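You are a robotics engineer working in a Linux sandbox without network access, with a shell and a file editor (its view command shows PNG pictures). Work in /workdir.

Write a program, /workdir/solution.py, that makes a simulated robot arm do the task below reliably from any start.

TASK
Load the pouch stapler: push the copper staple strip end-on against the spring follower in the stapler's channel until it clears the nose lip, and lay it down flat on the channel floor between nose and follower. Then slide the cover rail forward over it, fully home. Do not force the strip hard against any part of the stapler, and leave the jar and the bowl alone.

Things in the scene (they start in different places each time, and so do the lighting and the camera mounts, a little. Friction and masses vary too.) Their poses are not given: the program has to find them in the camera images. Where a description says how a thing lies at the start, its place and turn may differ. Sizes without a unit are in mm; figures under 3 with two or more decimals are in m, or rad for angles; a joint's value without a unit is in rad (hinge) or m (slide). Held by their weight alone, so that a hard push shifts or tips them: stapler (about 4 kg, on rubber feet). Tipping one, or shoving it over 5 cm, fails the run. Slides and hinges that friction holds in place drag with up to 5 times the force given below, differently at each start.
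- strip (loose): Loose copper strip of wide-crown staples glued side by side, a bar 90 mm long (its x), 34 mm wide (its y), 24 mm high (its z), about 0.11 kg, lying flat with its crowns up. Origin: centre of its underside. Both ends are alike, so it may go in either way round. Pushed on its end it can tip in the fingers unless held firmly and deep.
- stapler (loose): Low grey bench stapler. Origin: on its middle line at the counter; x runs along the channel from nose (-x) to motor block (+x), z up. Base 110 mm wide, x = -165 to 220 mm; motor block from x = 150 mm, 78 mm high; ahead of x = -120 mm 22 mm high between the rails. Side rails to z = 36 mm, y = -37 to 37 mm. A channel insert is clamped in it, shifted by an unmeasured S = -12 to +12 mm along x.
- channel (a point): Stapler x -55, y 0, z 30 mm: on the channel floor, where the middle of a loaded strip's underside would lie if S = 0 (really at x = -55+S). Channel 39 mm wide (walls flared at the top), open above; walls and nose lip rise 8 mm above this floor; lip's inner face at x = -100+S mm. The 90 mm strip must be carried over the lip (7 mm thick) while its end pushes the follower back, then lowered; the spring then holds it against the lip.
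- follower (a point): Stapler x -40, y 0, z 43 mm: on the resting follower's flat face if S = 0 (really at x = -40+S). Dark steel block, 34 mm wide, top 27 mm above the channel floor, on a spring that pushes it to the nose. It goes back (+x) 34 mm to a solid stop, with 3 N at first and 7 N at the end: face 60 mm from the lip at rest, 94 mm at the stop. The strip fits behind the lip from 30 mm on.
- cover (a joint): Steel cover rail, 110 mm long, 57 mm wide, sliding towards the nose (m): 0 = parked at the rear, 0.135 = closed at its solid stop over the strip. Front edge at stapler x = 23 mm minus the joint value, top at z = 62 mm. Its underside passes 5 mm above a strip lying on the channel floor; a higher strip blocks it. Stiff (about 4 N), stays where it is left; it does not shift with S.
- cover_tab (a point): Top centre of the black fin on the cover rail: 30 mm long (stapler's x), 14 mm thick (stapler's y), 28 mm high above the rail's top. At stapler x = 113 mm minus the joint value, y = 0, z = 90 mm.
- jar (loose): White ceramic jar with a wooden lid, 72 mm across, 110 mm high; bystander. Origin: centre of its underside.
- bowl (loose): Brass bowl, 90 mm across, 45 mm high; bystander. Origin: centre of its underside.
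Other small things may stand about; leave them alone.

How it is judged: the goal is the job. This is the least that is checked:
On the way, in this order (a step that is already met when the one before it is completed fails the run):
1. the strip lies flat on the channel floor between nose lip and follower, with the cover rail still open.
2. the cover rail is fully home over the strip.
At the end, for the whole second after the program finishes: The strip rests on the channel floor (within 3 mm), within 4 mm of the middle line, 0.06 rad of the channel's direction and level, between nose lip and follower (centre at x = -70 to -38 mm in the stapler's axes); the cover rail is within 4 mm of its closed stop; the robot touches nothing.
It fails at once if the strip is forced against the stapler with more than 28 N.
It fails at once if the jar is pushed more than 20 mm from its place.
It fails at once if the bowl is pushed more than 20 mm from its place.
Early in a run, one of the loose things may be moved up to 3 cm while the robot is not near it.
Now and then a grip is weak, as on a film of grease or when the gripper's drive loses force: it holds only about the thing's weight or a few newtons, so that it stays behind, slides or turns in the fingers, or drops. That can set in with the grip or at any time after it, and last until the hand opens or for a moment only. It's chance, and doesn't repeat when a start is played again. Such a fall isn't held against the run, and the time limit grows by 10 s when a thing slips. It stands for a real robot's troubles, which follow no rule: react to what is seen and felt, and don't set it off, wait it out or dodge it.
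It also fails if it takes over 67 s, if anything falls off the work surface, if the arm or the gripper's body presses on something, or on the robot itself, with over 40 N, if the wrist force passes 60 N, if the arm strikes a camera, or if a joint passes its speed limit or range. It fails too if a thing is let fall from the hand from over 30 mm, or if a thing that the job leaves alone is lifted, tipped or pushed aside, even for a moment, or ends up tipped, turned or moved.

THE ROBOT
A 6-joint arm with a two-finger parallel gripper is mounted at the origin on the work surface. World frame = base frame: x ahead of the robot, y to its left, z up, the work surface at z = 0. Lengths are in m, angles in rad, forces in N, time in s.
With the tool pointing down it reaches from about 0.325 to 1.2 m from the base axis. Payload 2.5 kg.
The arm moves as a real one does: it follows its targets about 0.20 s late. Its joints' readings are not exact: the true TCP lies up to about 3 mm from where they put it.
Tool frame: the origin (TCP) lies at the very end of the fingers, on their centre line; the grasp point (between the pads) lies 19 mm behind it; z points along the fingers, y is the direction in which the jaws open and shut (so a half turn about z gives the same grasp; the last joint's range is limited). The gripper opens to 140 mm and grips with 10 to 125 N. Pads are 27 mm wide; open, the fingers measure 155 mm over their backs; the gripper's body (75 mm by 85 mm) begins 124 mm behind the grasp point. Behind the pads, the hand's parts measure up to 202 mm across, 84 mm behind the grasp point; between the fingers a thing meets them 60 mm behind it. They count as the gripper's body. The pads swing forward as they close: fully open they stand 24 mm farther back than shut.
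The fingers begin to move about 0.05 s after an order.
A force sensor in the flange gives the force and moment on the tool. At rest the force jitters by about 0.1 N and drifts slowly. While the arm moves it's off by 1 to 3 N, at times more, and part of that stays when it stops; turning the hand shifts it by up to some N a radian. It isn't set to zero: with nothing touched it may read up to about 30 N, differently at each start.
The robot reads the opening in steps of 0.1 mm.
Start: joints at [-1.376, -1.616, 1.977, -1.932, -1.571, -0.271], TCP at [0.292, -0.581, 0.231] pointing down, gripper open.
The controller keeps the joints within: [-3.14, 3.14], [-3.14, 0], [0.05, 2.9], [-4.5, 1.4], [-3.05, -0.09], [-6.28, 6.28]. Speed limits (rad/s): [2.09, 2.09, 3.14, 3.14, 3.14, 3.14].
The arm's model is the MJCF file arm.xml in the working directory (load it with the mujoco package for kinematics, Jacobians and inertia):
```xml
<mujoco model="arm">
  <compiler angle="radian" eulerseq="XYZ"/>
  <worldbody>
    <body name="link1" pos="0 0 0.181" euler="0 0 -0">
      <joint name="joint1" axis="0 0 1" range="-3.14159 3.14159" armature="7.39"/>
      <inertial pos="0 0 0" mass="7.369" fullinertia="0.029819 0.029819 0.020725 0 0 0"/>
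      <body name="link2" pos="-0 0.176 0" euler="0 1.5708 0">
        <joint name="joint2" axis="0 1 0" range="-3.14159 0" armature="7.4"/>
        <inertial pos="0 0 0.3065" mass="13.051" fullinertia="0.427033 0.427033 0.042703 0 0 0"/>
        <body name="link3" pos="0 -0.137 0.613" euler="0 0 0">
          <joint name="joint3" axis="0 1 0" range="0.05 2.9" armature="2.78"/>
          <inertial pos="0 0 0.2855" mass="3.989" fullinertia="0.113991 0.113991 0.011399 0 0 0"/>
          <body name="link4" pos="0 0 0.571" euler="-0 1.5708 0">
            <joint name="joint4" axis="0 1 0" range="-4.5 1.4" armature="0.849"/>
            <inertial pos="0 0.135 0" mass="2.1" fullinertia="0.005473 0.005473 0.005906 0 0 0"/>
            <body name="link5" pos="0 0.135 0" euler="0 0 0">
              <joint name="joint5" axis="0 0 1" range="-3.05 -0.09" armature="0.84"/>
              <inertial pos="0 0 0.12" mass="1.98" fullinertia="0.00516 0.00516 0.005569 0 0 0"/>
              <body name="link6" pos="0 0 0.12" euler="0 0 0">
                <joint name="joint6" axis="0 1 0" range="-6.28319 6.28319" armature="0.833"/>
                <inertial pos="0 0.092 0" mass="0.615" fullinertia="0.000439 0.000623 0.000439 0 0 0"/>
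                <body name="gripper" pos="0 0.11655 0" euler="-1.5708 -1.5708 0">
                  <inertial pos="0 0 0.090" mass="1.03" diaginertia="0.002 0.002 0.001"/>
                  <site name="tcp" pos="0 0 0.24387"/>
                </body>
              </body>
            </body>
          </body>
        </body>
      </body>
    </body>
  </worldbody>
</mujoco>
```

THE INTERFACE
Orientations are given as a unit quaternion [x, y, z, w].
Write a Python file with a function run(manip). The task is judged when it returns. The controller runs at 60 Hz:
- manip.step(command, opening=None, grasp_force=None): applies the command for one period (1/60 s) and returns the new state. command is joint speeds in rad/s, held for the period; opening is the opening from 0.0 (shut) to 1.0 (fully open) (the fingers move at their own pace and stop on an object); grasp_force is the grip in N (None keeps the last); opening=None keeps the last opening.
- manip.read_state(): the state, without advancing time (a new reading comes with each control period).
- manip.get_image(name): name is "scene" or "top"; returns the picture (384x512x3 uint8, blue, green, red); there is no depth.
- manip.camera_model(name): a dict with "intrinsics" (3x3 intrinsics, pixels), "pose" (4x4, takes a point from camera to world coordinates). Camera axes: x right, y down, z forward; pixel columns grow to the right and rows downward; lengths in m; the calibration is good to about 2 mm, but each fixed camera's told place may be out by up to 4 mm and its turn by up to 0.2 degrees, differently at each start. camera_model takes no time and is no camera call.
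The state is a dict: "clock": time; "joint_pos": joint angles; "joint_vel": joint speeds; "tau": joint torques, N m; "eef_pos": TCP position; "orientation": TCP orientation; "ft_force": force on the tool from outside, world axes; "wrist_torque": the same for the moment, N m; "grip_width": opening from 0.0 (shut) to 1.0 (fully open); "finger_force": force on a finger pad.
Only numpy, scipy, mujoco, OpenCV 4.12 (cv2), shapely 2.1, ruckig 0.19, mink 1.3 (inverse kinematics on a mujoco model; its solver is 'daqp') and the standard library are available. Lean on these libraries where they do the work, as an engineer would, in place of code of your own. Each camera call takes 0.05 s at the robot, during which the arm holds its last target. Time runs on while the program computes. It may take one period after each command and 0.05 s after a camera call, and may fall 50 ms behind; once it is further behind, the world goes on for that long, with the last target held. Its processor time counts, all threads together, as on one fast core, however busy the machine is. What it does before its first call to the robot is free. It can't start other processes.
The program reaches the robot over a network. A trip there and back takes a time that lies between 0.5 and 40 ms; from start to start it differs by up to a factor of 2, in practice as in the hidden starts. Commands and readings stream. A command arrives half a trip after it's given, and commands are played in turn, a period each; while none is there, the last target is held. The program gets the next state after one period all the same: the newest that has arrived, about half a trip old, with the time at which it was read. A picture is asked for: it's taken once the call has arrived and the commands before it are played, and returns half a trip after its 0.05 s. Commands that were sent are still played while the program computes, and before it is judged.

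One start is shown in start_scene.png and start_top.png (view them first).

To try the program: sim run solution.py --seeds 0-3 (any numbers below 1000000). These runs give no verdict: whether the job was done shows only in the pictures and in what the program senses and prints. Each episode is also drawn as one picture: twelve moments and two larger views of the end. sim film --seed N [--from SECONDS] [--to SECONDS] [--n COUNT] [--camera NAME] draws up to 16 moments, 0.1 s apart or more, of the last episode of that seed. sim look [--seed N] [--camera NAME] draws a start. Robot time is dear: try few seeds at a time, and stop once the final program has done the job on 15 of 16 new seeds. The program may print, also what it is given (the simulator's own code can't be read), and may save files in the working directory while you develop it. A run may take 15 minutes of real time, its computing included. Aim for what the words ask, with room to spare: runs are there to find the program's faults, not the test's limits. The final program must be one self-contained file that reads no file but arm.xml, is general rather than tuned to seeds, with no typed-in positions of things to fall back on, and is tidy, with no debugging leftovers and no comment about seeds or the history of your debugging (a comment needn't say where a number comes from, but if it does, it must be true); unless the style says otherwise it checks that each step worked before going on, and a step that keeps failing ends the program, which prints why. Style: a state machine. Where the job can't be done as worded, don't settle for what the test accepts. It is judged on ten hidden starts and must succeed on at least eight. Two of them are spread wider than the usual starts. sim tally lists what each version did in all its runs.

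View /workdir/start_scene.png

View /workdir/start_top.png

```bash
cd /workdir; ls -la; cat arm.xml; sim --help; nproc; python -V
```

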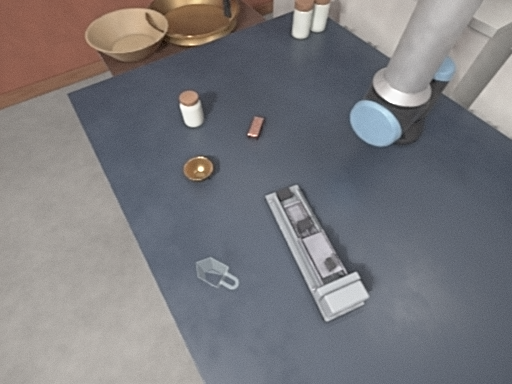

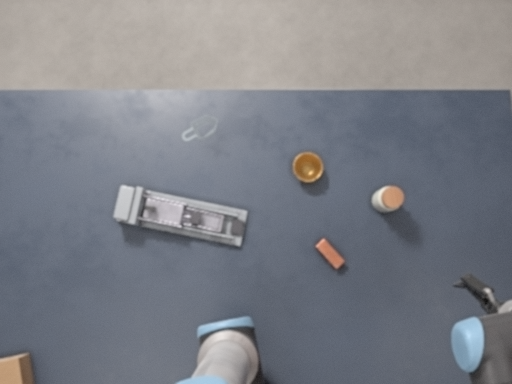

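```text
total 500
drwxr-xr-x  3 agent agent   4096 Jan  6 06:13 .
drwxr-xr-x 23 root  root    4096 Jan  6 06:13 ..
-rw-r--r--  1 agent agent   1916 Jan  1  1970 arm.xml
drwxr-xr-x  2 agent agent   4096 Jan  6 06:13 pics
-rw-r--r--  1 agent agent 278031 Jan  1  1970 start_scene.png
-rw-r--r--  1 agent agent 214933 Jan  1  1970 start_top.png
<mujoco model="arm">
  <compiler angle="radian" eulerseq="XYZ"/>
  <worldbody>
    <body name="link1" pos="0 0 0.181" euler="0 0 -0">
      <joint name="joint1" axis="0 0 1" range="-3.14159 3.14159" armature="7.39"/>
      <inertial pos="0 0 0" mass="7.369" fullinertia="0.029819 0.029819 0.020725 0 0 0"/>
      <body name="link2" pos="-0 0.176 0" euler="0 1.5708 0">
        <joint name="joint2" axis="0 1 0" range="-3.14159 0" armature="7.4"/>
        <inertial pos="0 0 0.3065" mass="13.051" fullinertia="0.427033 0.427033 0.042703 0 0 0"/>
        <body name="link3" pos="0 -0.137 0.613" euler="0 0 0">
          <joint name="joint3" axis="0 1 0" range="0.05 2.9" armature="2.78"/>
          <inertial pos="0 0 0.2855" mass="3.989" fullinertia="0.113991 0.113991 0.011399 0 0 0"/>
          <body name="link4" pos="0 0 0.571" euler="-0 1.5708 0">
            <joint name="joint4" axis="0 1 0" range="-4.5 1.4" armature="0.849"/>
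            <inertial pos="0 0.135 0" mass="2.1" fullinertia="0.005473 0.005473 0.005906 0 0 0"/>
            <body name="link5" pos="0 0.135 0" euler="0 0 0">
              <joint name="joint5" axis="0 0 1" range="-3.05 -0.09" armature="0.84"/>
              <inertial pos="0 0 0.12" mass="1.98" fullinertia="0.00516 0.00516 0.005569 0 0 0"/>
              <body name="link6" pos="0 0 0.12" euler="0 0 0">
                <joint name="joint6" axis="0 1 0" range="-6.28319 6.28319" armature="0.833"/>
                <inertial pos="0 0.092 0" mass="0.615" fullinertia="0.000439 0.000623 0.000439 0 0 0"/>
                <body name="gripper" pos="0 0.11655 0" euler="-1.5708 -1.5708 0">
                  <inertial pos="0 0 0.090" mass="1.03" diaginertia="0.002 0.002 0.001"/>
                  <site name="tcp" pos="0 0 0.24387"/>
                </body>
              </body>
            </body>
          </body>
        </body>
      </body>
    </body>
  </worldbody>
</mujoco>usage: sim [-h] {run,look,film,tally} ...

positional arguments:
  {run,look,film,tally}

options:
  -h, --help            show this help message and exit
4
Python 3.13.15
```

```bash
cd /workdir; sim run --help; sim look --help; sim film --help; sim tally; ls pics; sim look --seed 1; ls pics
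```

```bash
cd /workdir; python -c "
import cv2
a=cv2.imread('start_top.png');b=cv2.imread('start_scene.png')
cv2.imwrite('/tmp/a.png',cv2.resize(a[165:285,100:360],None,fx=5,fy=5,interpolation=cv2.INTER_CUBIC))
cv2.imwrite('/tmp/b.png',cv2.resize(b[100:330,230:390],None,fx=5,fy=5,interpolation=cv2.INTER_CUBIC))"
```

View /tmp/a.png

View /tmp/b.png

```text
usage: sim run [-h] [--seeds SEEDS] [--film] program

positional arguments:
  program

options:
  -h, --help     show this help message and exit
  --seeds SEEDS
  --film
usage: sim look [-h] [--seed SEED] [--camera CAMERA]

options:
  -h, --help       show this help message and exit
  --seed SEED
  --camera CAMERA
usage: sim film [-h] [--seed SEED] [--from START] [--to STOP] [--n N]
                [--camera CAMERA]

options:
  -h, --help       show this help message and exit
  --seed SEED
  --from START
  --to STOP
  --n N
  --camera CAMERA
no runs yet
picture: /workdir/pics/look_1.png
look_1.png
```

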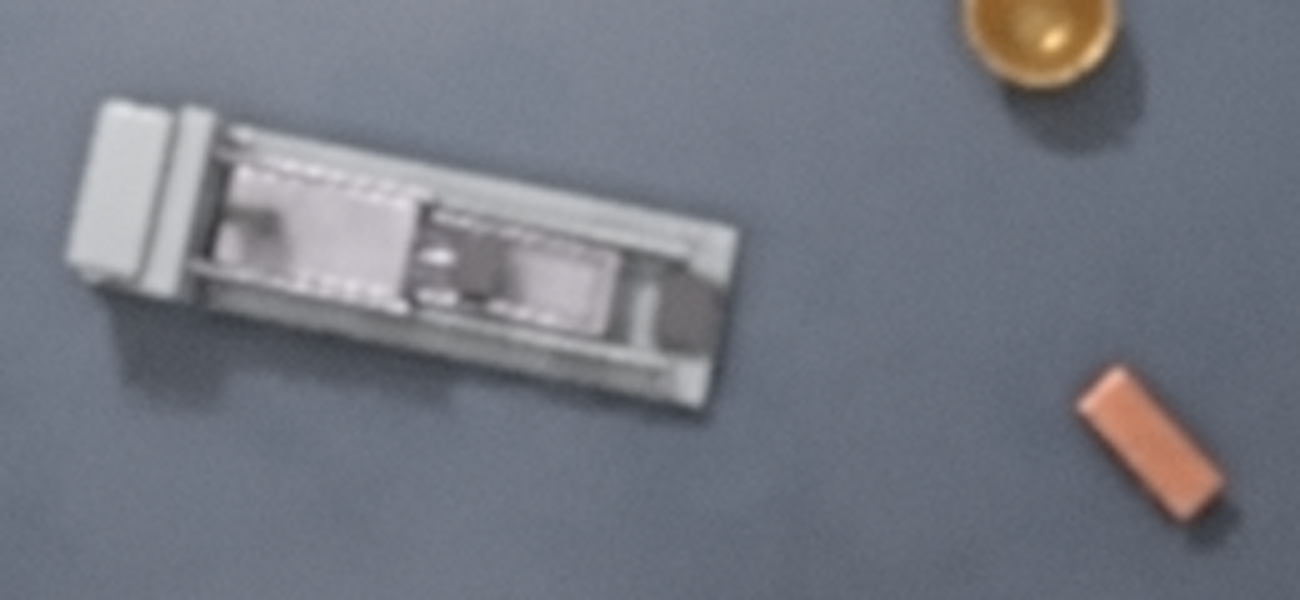

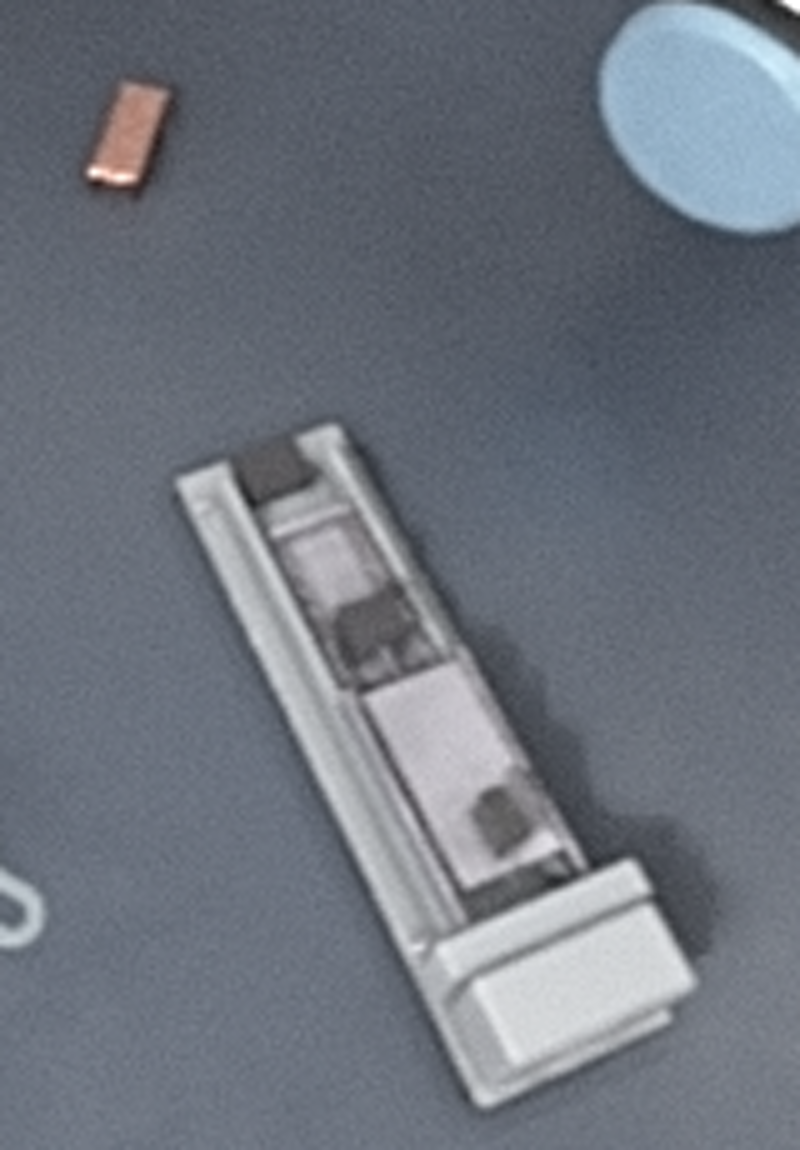

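```bash
cd /workdir; for s in 2 3 4 5 6 7 8; do sim look --seed $s; done; python -c "
import cv2,numpy as np
ims=[cv2.imread(f'pics/look_{s}.png') for s in range(1,9)]
print(ims[0].shape)
cv2.imwrite('/tmp/a.png',np.vstack([np.hstack(ims[i:i+2]) for i in range(0,8,2)]))"
```

View /tmp/a.png

```text
picture: /workdir/pics/look_2.png
picture: /workdir/pics/look_3.png
picture: /workdir/pics/look_4.png
picture: /workdir/pics/look_5.png
picture: /workdir/pics/look_6.png
picture: /workdir/pics/look_7.png
picture: /workdir/pics/look_8.png
(384, 512, 3)
```

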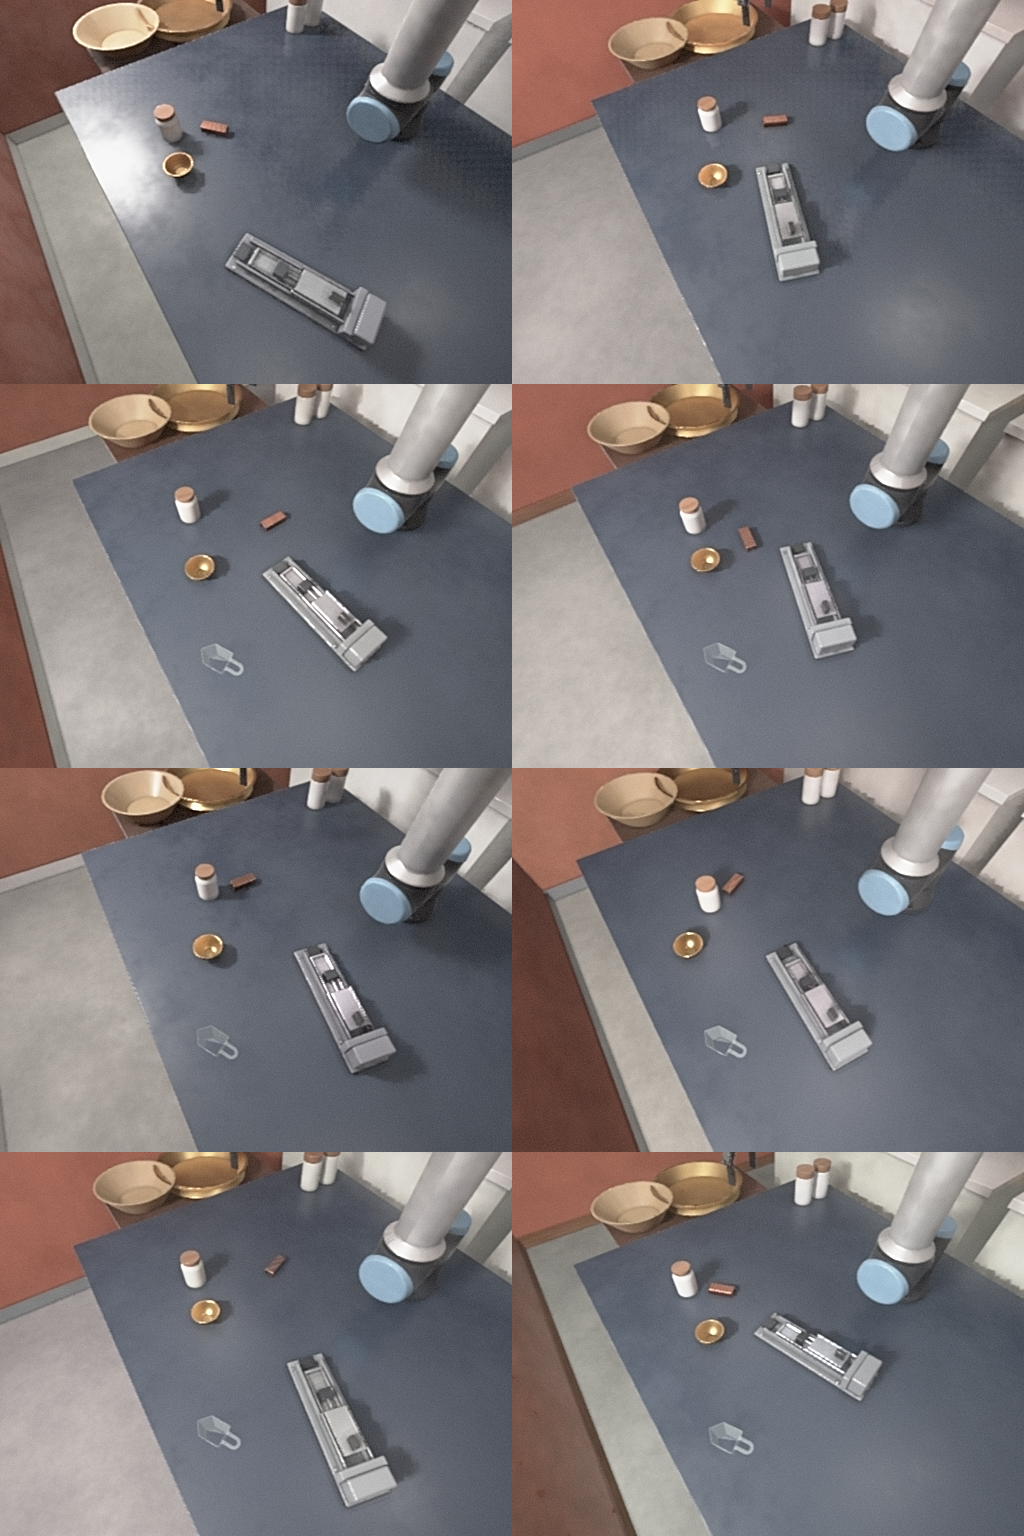

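```bash
cd /workdir; mkdir -p data; cat > capture.py <<'E'
import numpy as np, pickle, os, time
def run(manip):
    d={}
    for n in ("top","scene"):
        d[n]=[manip.get_image(n) for _ in range(4)]
        d[n+"_cam"]=manip.camera_model(n)
    d["state"]=manip.read_state()
    k=len(os.listdir("data"))
    pickle.dump(d,open("data/c_%d.pkl"%time.time_ns(),"wb"))
    print(d["state"],d["top_cam"],d["scene_cam"])
E
time sim run capture.py --seeds 0-1; ls data pics
```

```text
seed 0: ran (1.72 s)
  peaks (forces smoothed over 0.04 s; joint_speed as a share of its limit): {'wrist_N': 0.04, 'joint_speed': 0.0}
  printed:
    {'clock': 0.425, 'joint_pos': array([-1.3759997 , -1.61629756,  1.97740876, -1.93189272, -1.5707998 ,
           -0.27100253]), 'joint_vel': array([ 0.0007146 , -0.00040602,  0.00025224, -0.00016065, -0.00119188,
           -0.00037897]), 'tau': array([  0.10568561, -40.4991926 , -44.59940043,  -4.34483259,
            -0.05194833,  -0.04952332]), 'eef_pos': array([ 0.29193609, -0.58075995,  0.23120548]), 'orientation': array([ 8.51215884e-01, -5.24815700e-01, -6.30879821e-06, -4.25221194e-06]), 'ft_force': array([  8.22054669,  15.47245905, -25.86791867]), 'wrist_torque': array([ 0.48310127, -0.02835658,  0.13714097]), 'finger_force': 0.0, 'grip_width': 0.9996} {'intrinsics': array([[521.03828147,   0.        , 254.01713159],
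           [  0.        , 521.03828147, 198.21781224],
           [  0.        ,   0.        ,   1.        ]]), 'pose': array([[-5.91529627e-03, -9.93201829e-01,  1.16254621e-01,
             4.21858725e-01],
           [-9.99981796e-01,  5.73679506e-03, -1.86997513e-03,
            -2.59956843e-02],
           [ 1.19033379e-03, -1.16263566e-01, -9.93217683e-01,
             1.57383544e+00],
           [ 0.00000000e+00,  0.00000000e+00,  0.00000000e+00,
             1.00000000e+00]])} {'intrinsics': array([[291.78498215,   0.        , 257.9611671 ],
           [  0.        , 291.78498215, 188.53629209],
           [  0.        ,   0.        ,   1.        ]]), 'pose': array([[-0.84639199,  0.45095122, -0.28330831,  0.8269667 ],
           [ 0.53252639,  0.72265899, -0.44065817,  0.36444226],
           [ 0.00601996, -0.52383869, -0.85179621,  0.80327174],
           [ 0.        ,  0.        ,  0.        ,  1.        ]])}
seed 1: ran (1.74 s)
  peaks (forces smoothed over 0.04 s; joint_speed as a share of its limit): {'wrist_N': 0.04, 'joint_speed': 0.0}
  printed:
    {'clock': 0.4417, 'joint_pos': array([-1.37599595, -1.61629524,  1.9774005 , -1.93190396, -1.57079857,
           -0.27100229]), 'joint_vel': array([ 4.82148059e-04, -5.62815999e-04,  4.49902328e-04, -3.47145184e-05,
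            3.76786453e-04, -6.78673993e-04]), 'tau': array([ 3.06084139e-02, -4.05510805e+01, -4.46251776e+01, -4.27469938e+00,
            1.08531771e-01,  3.31897540e-02]), 'eef_pos': array([ 0.2919404 , -0.58076742,  0.23121078]), 'orientation': array([ 8.51216803e-01, -5.24814209e-01, -1.86980946e-08,  1.63357506e-06]), 'ft_force': array([  2.08078355, -15.28094767,  -6.75510224]), 'wrist_torque': array([ 0.03444891,  0.00869304, -0.00691806]), 'finger_force': 0.0, 'grip_width': 0.9996} {'intrinsics': array([[521.03828147,   0.        , 254.01713159],
           [  0.        , 521.03828147, 198.21781224],
           [  0.        ,   0.        ,   1.        ]]), 'pose': array([[-2.01209442e-02, -9.92218546e-01,  1.22871905e-01,
             4.06826255e-01],
           [-9.99793133e-01,  2.03337765e-02,  4.78289414e-04,
            -1.61781046e-02],
           [-2.97301747e-03, -1.22836863e-01, -9.92422423e-01,
             1.59648283e+00],
           [ 0.00000000e+00,  0.00000000e+00,  0.00000000e+00,
             1.00000000e+00]])} {'intrinsics': array([[291.78498215,   0.        , 257.9611671 ],
           [  0.        , 291.78498215, 188.53629209],
           [  0.        ,   0.        ,   1.        ]]), 'pose': array([[-0.82026774,  0.48715562, -0.29973362,  0.82889489],
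           [ 0.57196625,  0.70220779, -0.42397975,  0.3424443 ],
           [ 0.00393116, -0.51921442, -0.85463497,  0.76681259],
           [ 0.        ,  0.        ,  0.        ,  1.        ]])}
2 run
data:
c_1799216103015063722.pkl
c_1799216104571017778.pkl

pics:
look_1.png
look_2.png
look_3.png
look_4.png
look_5.png
look_6.png
look_7.png
look_8.png

real	0m11.987s
user	0m0.064s
sys	0m0.012s
```

```bash
cd /workdir; sed -i '/print(d/d' capture.py; sim run capture.py --seeds 2-15 | grep -c ran; cd data; i=0; for f in $(ls c_*|sort); do mv $f s$i.pkl; i=$((i+1)); done; cd ..; python -c "
import cv2,numpy as np,pickle
ims=[]
for s in range(16):
    d=pickle.load(open(f'data/s{s}.pkl','rb')); ims.append(d['top'][0])
cv2.imwrite('/tmp/a.png',np.vstack([np.hstack(ims[i:i+4]) for i in range(0,16,4)]))
d=np.array(d['top']).astype(float);print(d.std(0).mean())"
```

View /tmp/a.png

```text
14
1.1212620007518874
```

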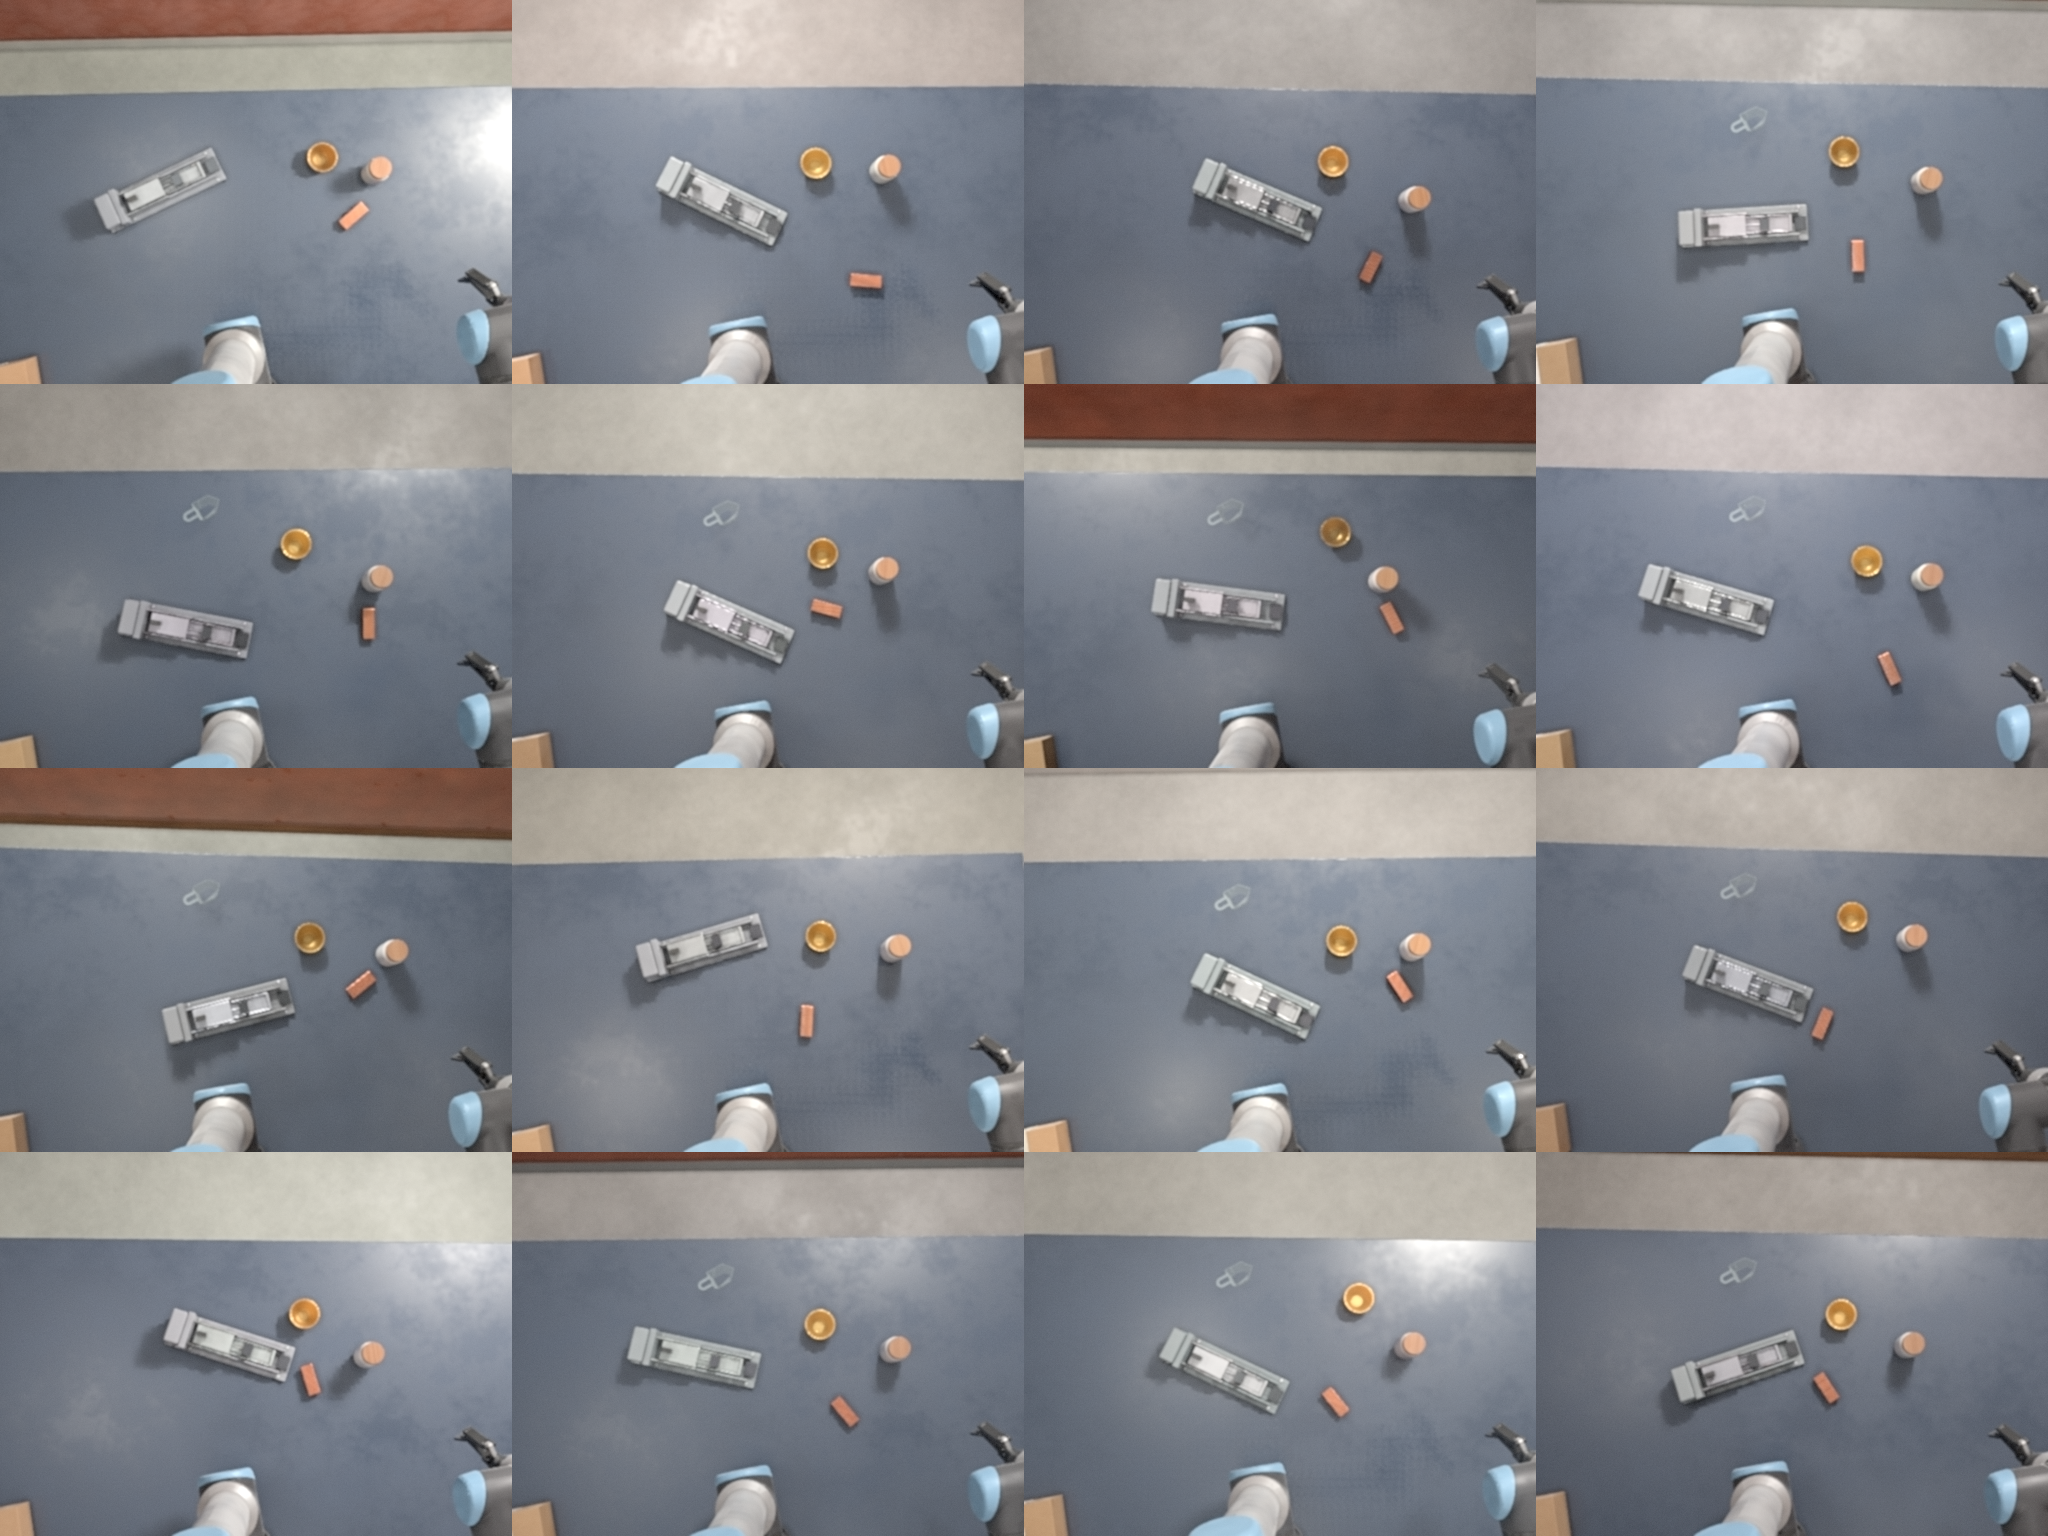

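```bash
cd /workdir; mkdir -p dev; cat > dev/v0.py <<'E'
import cv2,numpy as np,pickle,time
def load(s):
    d=pickle.load(open(f'/workdir/data/s{s}.pkl','rb'))
    return {n:(np.mean(d[n],0).astype(np.float32),d[n+'_cam']) for n in('top','scene')}
def proj(cam,P):
    T=cam['pose'];K=cam['intrinsics'];q=(P-T[:3,3])@T[:3,:3]
    return q[...,:2]/q[...,2:]*K[0,0]+K[:2,2]
def rect(v,pose,z,xr,yr,res):
    x,y=np.meshgrid(np.arange(*xr,res),np.arange(*yr,res))
    c,s=np.cos(pose[2]),np.sin(pose[2])
    P=np.stack([pose[0]+c*x-s*y,pose[1]+s*x+c*y,0*x+z],-1)
    uv=proj(v[1],P).astype(np.float32)
    return cv2.remap(v[0],uv[...,0],uv[...,1],cv2.INTER_CUBIC)
def coarse(v):
    res=.004
    g=rect(v,(0,0,0),.045,(.15,1.0),(-.5,.7),res)
    g=np.log(g[...,2]+10)
    g=g-cv2.GaussianBlur(g,(0,0),6)
    best=(-1,)
    n=61
    x,y=np.meshgrid(np.arange(-n,n+1)*4.,np.arange(-n,n+1)*4.)
    for a in np.radians(np.arange(0,360,3)):
        u=np.cos(a)*x+np.sin(a)*y+27;w=abs(-np.sin(a)*x+np.cos(a)*y)
        t=np.zeros_like(x,np.float32)
        for x0,x1,h,val in[(-165,220,55,.6),(-165,-130,22,0),(-120,150,30,.3),(-105,-40,20,.8),(-40,-10,20,0),(23,133,28,1),(98,128,8,0),(133,150,30,0),(150,220,55,1)]:
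            t[(u>x0)&(u<x1)&(w<h)]=val
        t-=cv2.GaussianBlur(t,(0,0),6)
        r=cv2.matchTemplate(g,t,cv2.TM_CCORR_NORMED)
        _,m,_,l=cv2.minMaxLoc(r)
        if m>best[0]:best=(m,.15+(l[0]+n)*res-.027*np.cos(a),-.5+(l[1]+n)*res-.027*np.sin(a),a)
    return best
if __name__=='__main__':
    o=[];P=[]
    for s in range(16):
        V=load(s);t=time.time();b=coarse(V['top']);print(s,np.round(b,3),time.time()-t);P.append(b[1:])
        o.append(np.hstack([rect(V[n],b[1:],.04,(-.2,.26),(-.08,.08),.0005) for n in V]))
    np.save('/workdir/dev/coarse.npy',P)
    cv2.imwrite('/tmp/a.png',np.vstack(o[:6]))
E
python dev/v0.py
```

View /tmp/a.png

```text
0 [0.592 0.645 0.243 1.99 ] 0.3227052688598633
1 [0.682 0.582 0.08  1.1  ] 0.27613115310668945
2 [0.565 0.587 0.011 1.152] 0.2945425510406494
3 [0.593 0.499 0.109 1.623] 0.28417396545410156
4 [0.602 0.452 0.154 1.361] 0.35883450508117676
5 [0.662 0.475 0.075 1.152] 0.28771233558654785
6 [0.683 0.535 0.121 1.466] 0.3012387752532959
7 [0.637 0.535 0.218 1.309] 0.29709410667419434
8 [-1] 0.35967588424682617
/workdir/dev/v0.py:17: RuntimeWarning: invalid value encountered in log
  g=np.log(g[...,2]+10)
Traceback (most recent call last):
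  File "/workdir/dev/v0.py", line 36, in <module>
    o.append(np.hstack([rect(V[n],b[1:],.04,(-.2,.26),(-.08,.08),.0005) for n in V]))
                        ~~~~^^^^^^^^^^^^^^^^^^^^^^^^^^^^^^^^^^^^^^^^^^^
  File "/workdir/dev/v0.py", line 10, in rect
    c,s=np.cos(pose[2]),np.sin(pose[2])
               ~~~~^^^
IndexError: tuple index out of range
```

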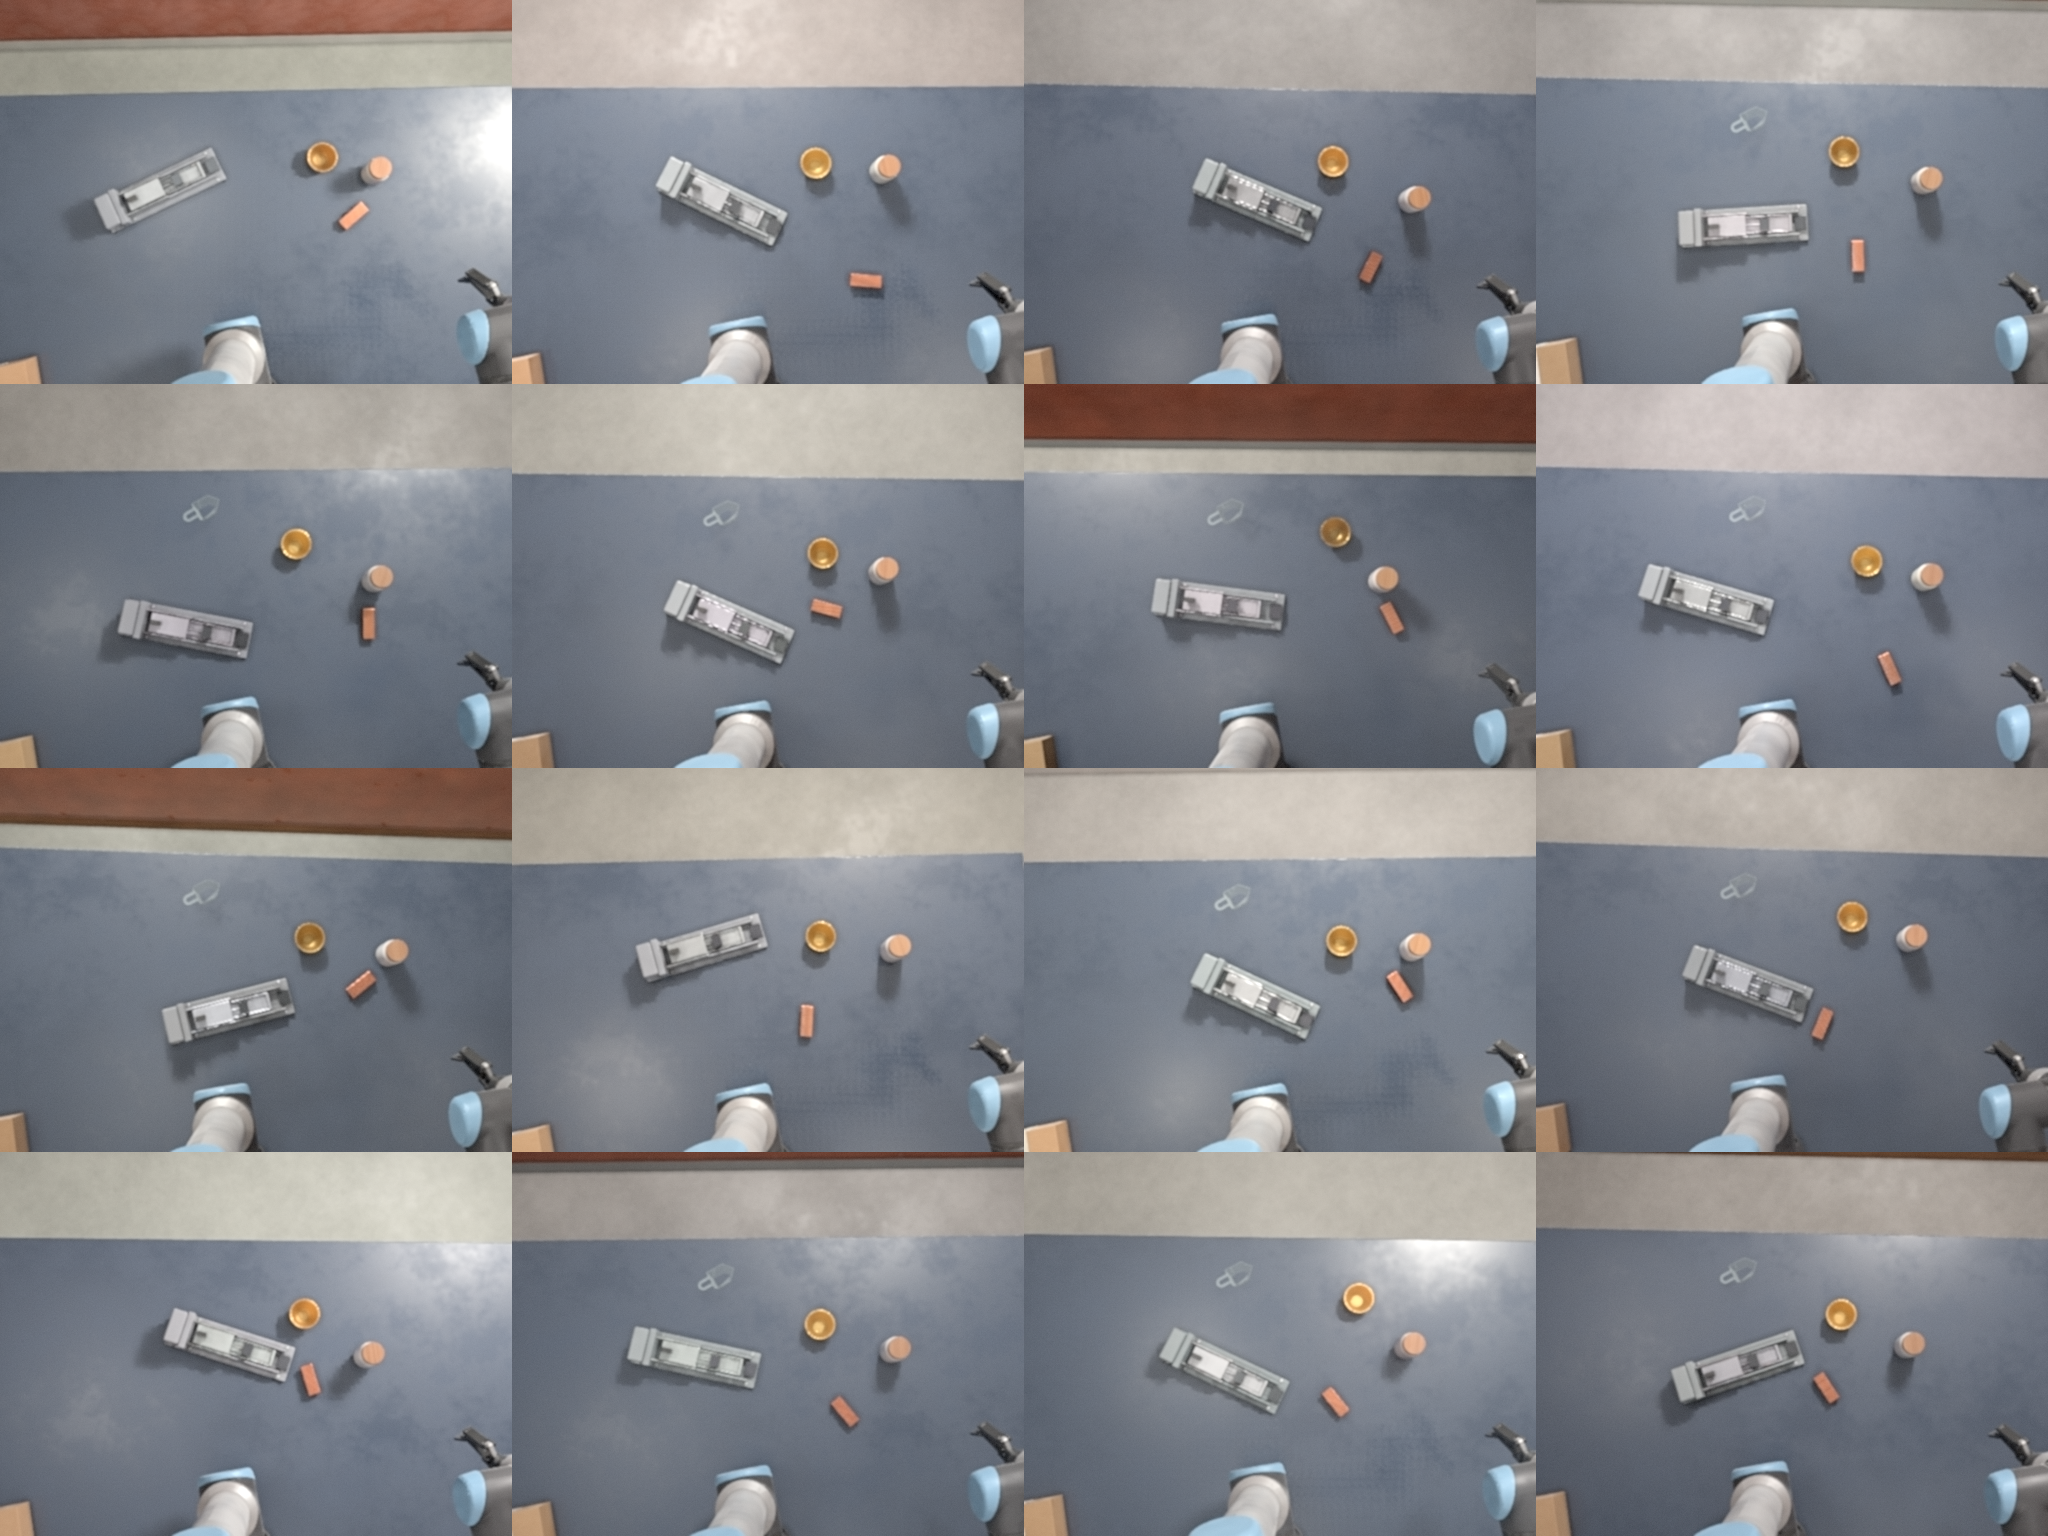

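```bash
cd /workdir; sed -i 's/np.log(g\[...,2\]+10)/np.log(np.maximum(g[...,2],0)+10)/' dev/v0.py; python dev/v0.py
```

View /tmp/a.png

```text
0 [0.592 0.645 0.243 1.99 ] 0.4559206962585449
1 [0.682 0.582 0.08  1.1  ] 0.341167688369751
2 [0.565 0.587 0.011 1.152] 0.2638688087463379
3 [0.593 0.499 0.109 1.623] 0.2799224853515625
4 [0.602 0.452 0.154 1.361] 0.27478456497192383
5 [0.662 0.475 0.075 1.152] 0.2853667736053467
6 [0.683 0.535 0.121 1.466] 0.2813742160797119
7 [0.637 0.535 0.218 1.309] 0.2833728790283203
8 [0.539 0.473 0.01  1.833] 0.29157114028930664
9 [0.61  0.681 0.142 1.833] 0.40282511711120605
10 [0.553 0.498 0.036 1.1  ] 0.3762173652648926
11 [0.573 0.518 0.07  1.257] 0.368877649307251
12 [0.6   0.61  0.022 1.257] 0.3608853816986084
13 [0.632 0.572 0.17  1.361] 0.35402536392211914
14 [0.617 0.515 0.135 1.152] 0.29552555084228516
15 [0.608 0.534 0.102 1.885] 0.28354883193969727
[ WARN:0@11.797] global loadsave.cpp:1063 imwrite_ Unsupported depth image for selected encoder is fallbacked to CV_8U.
```

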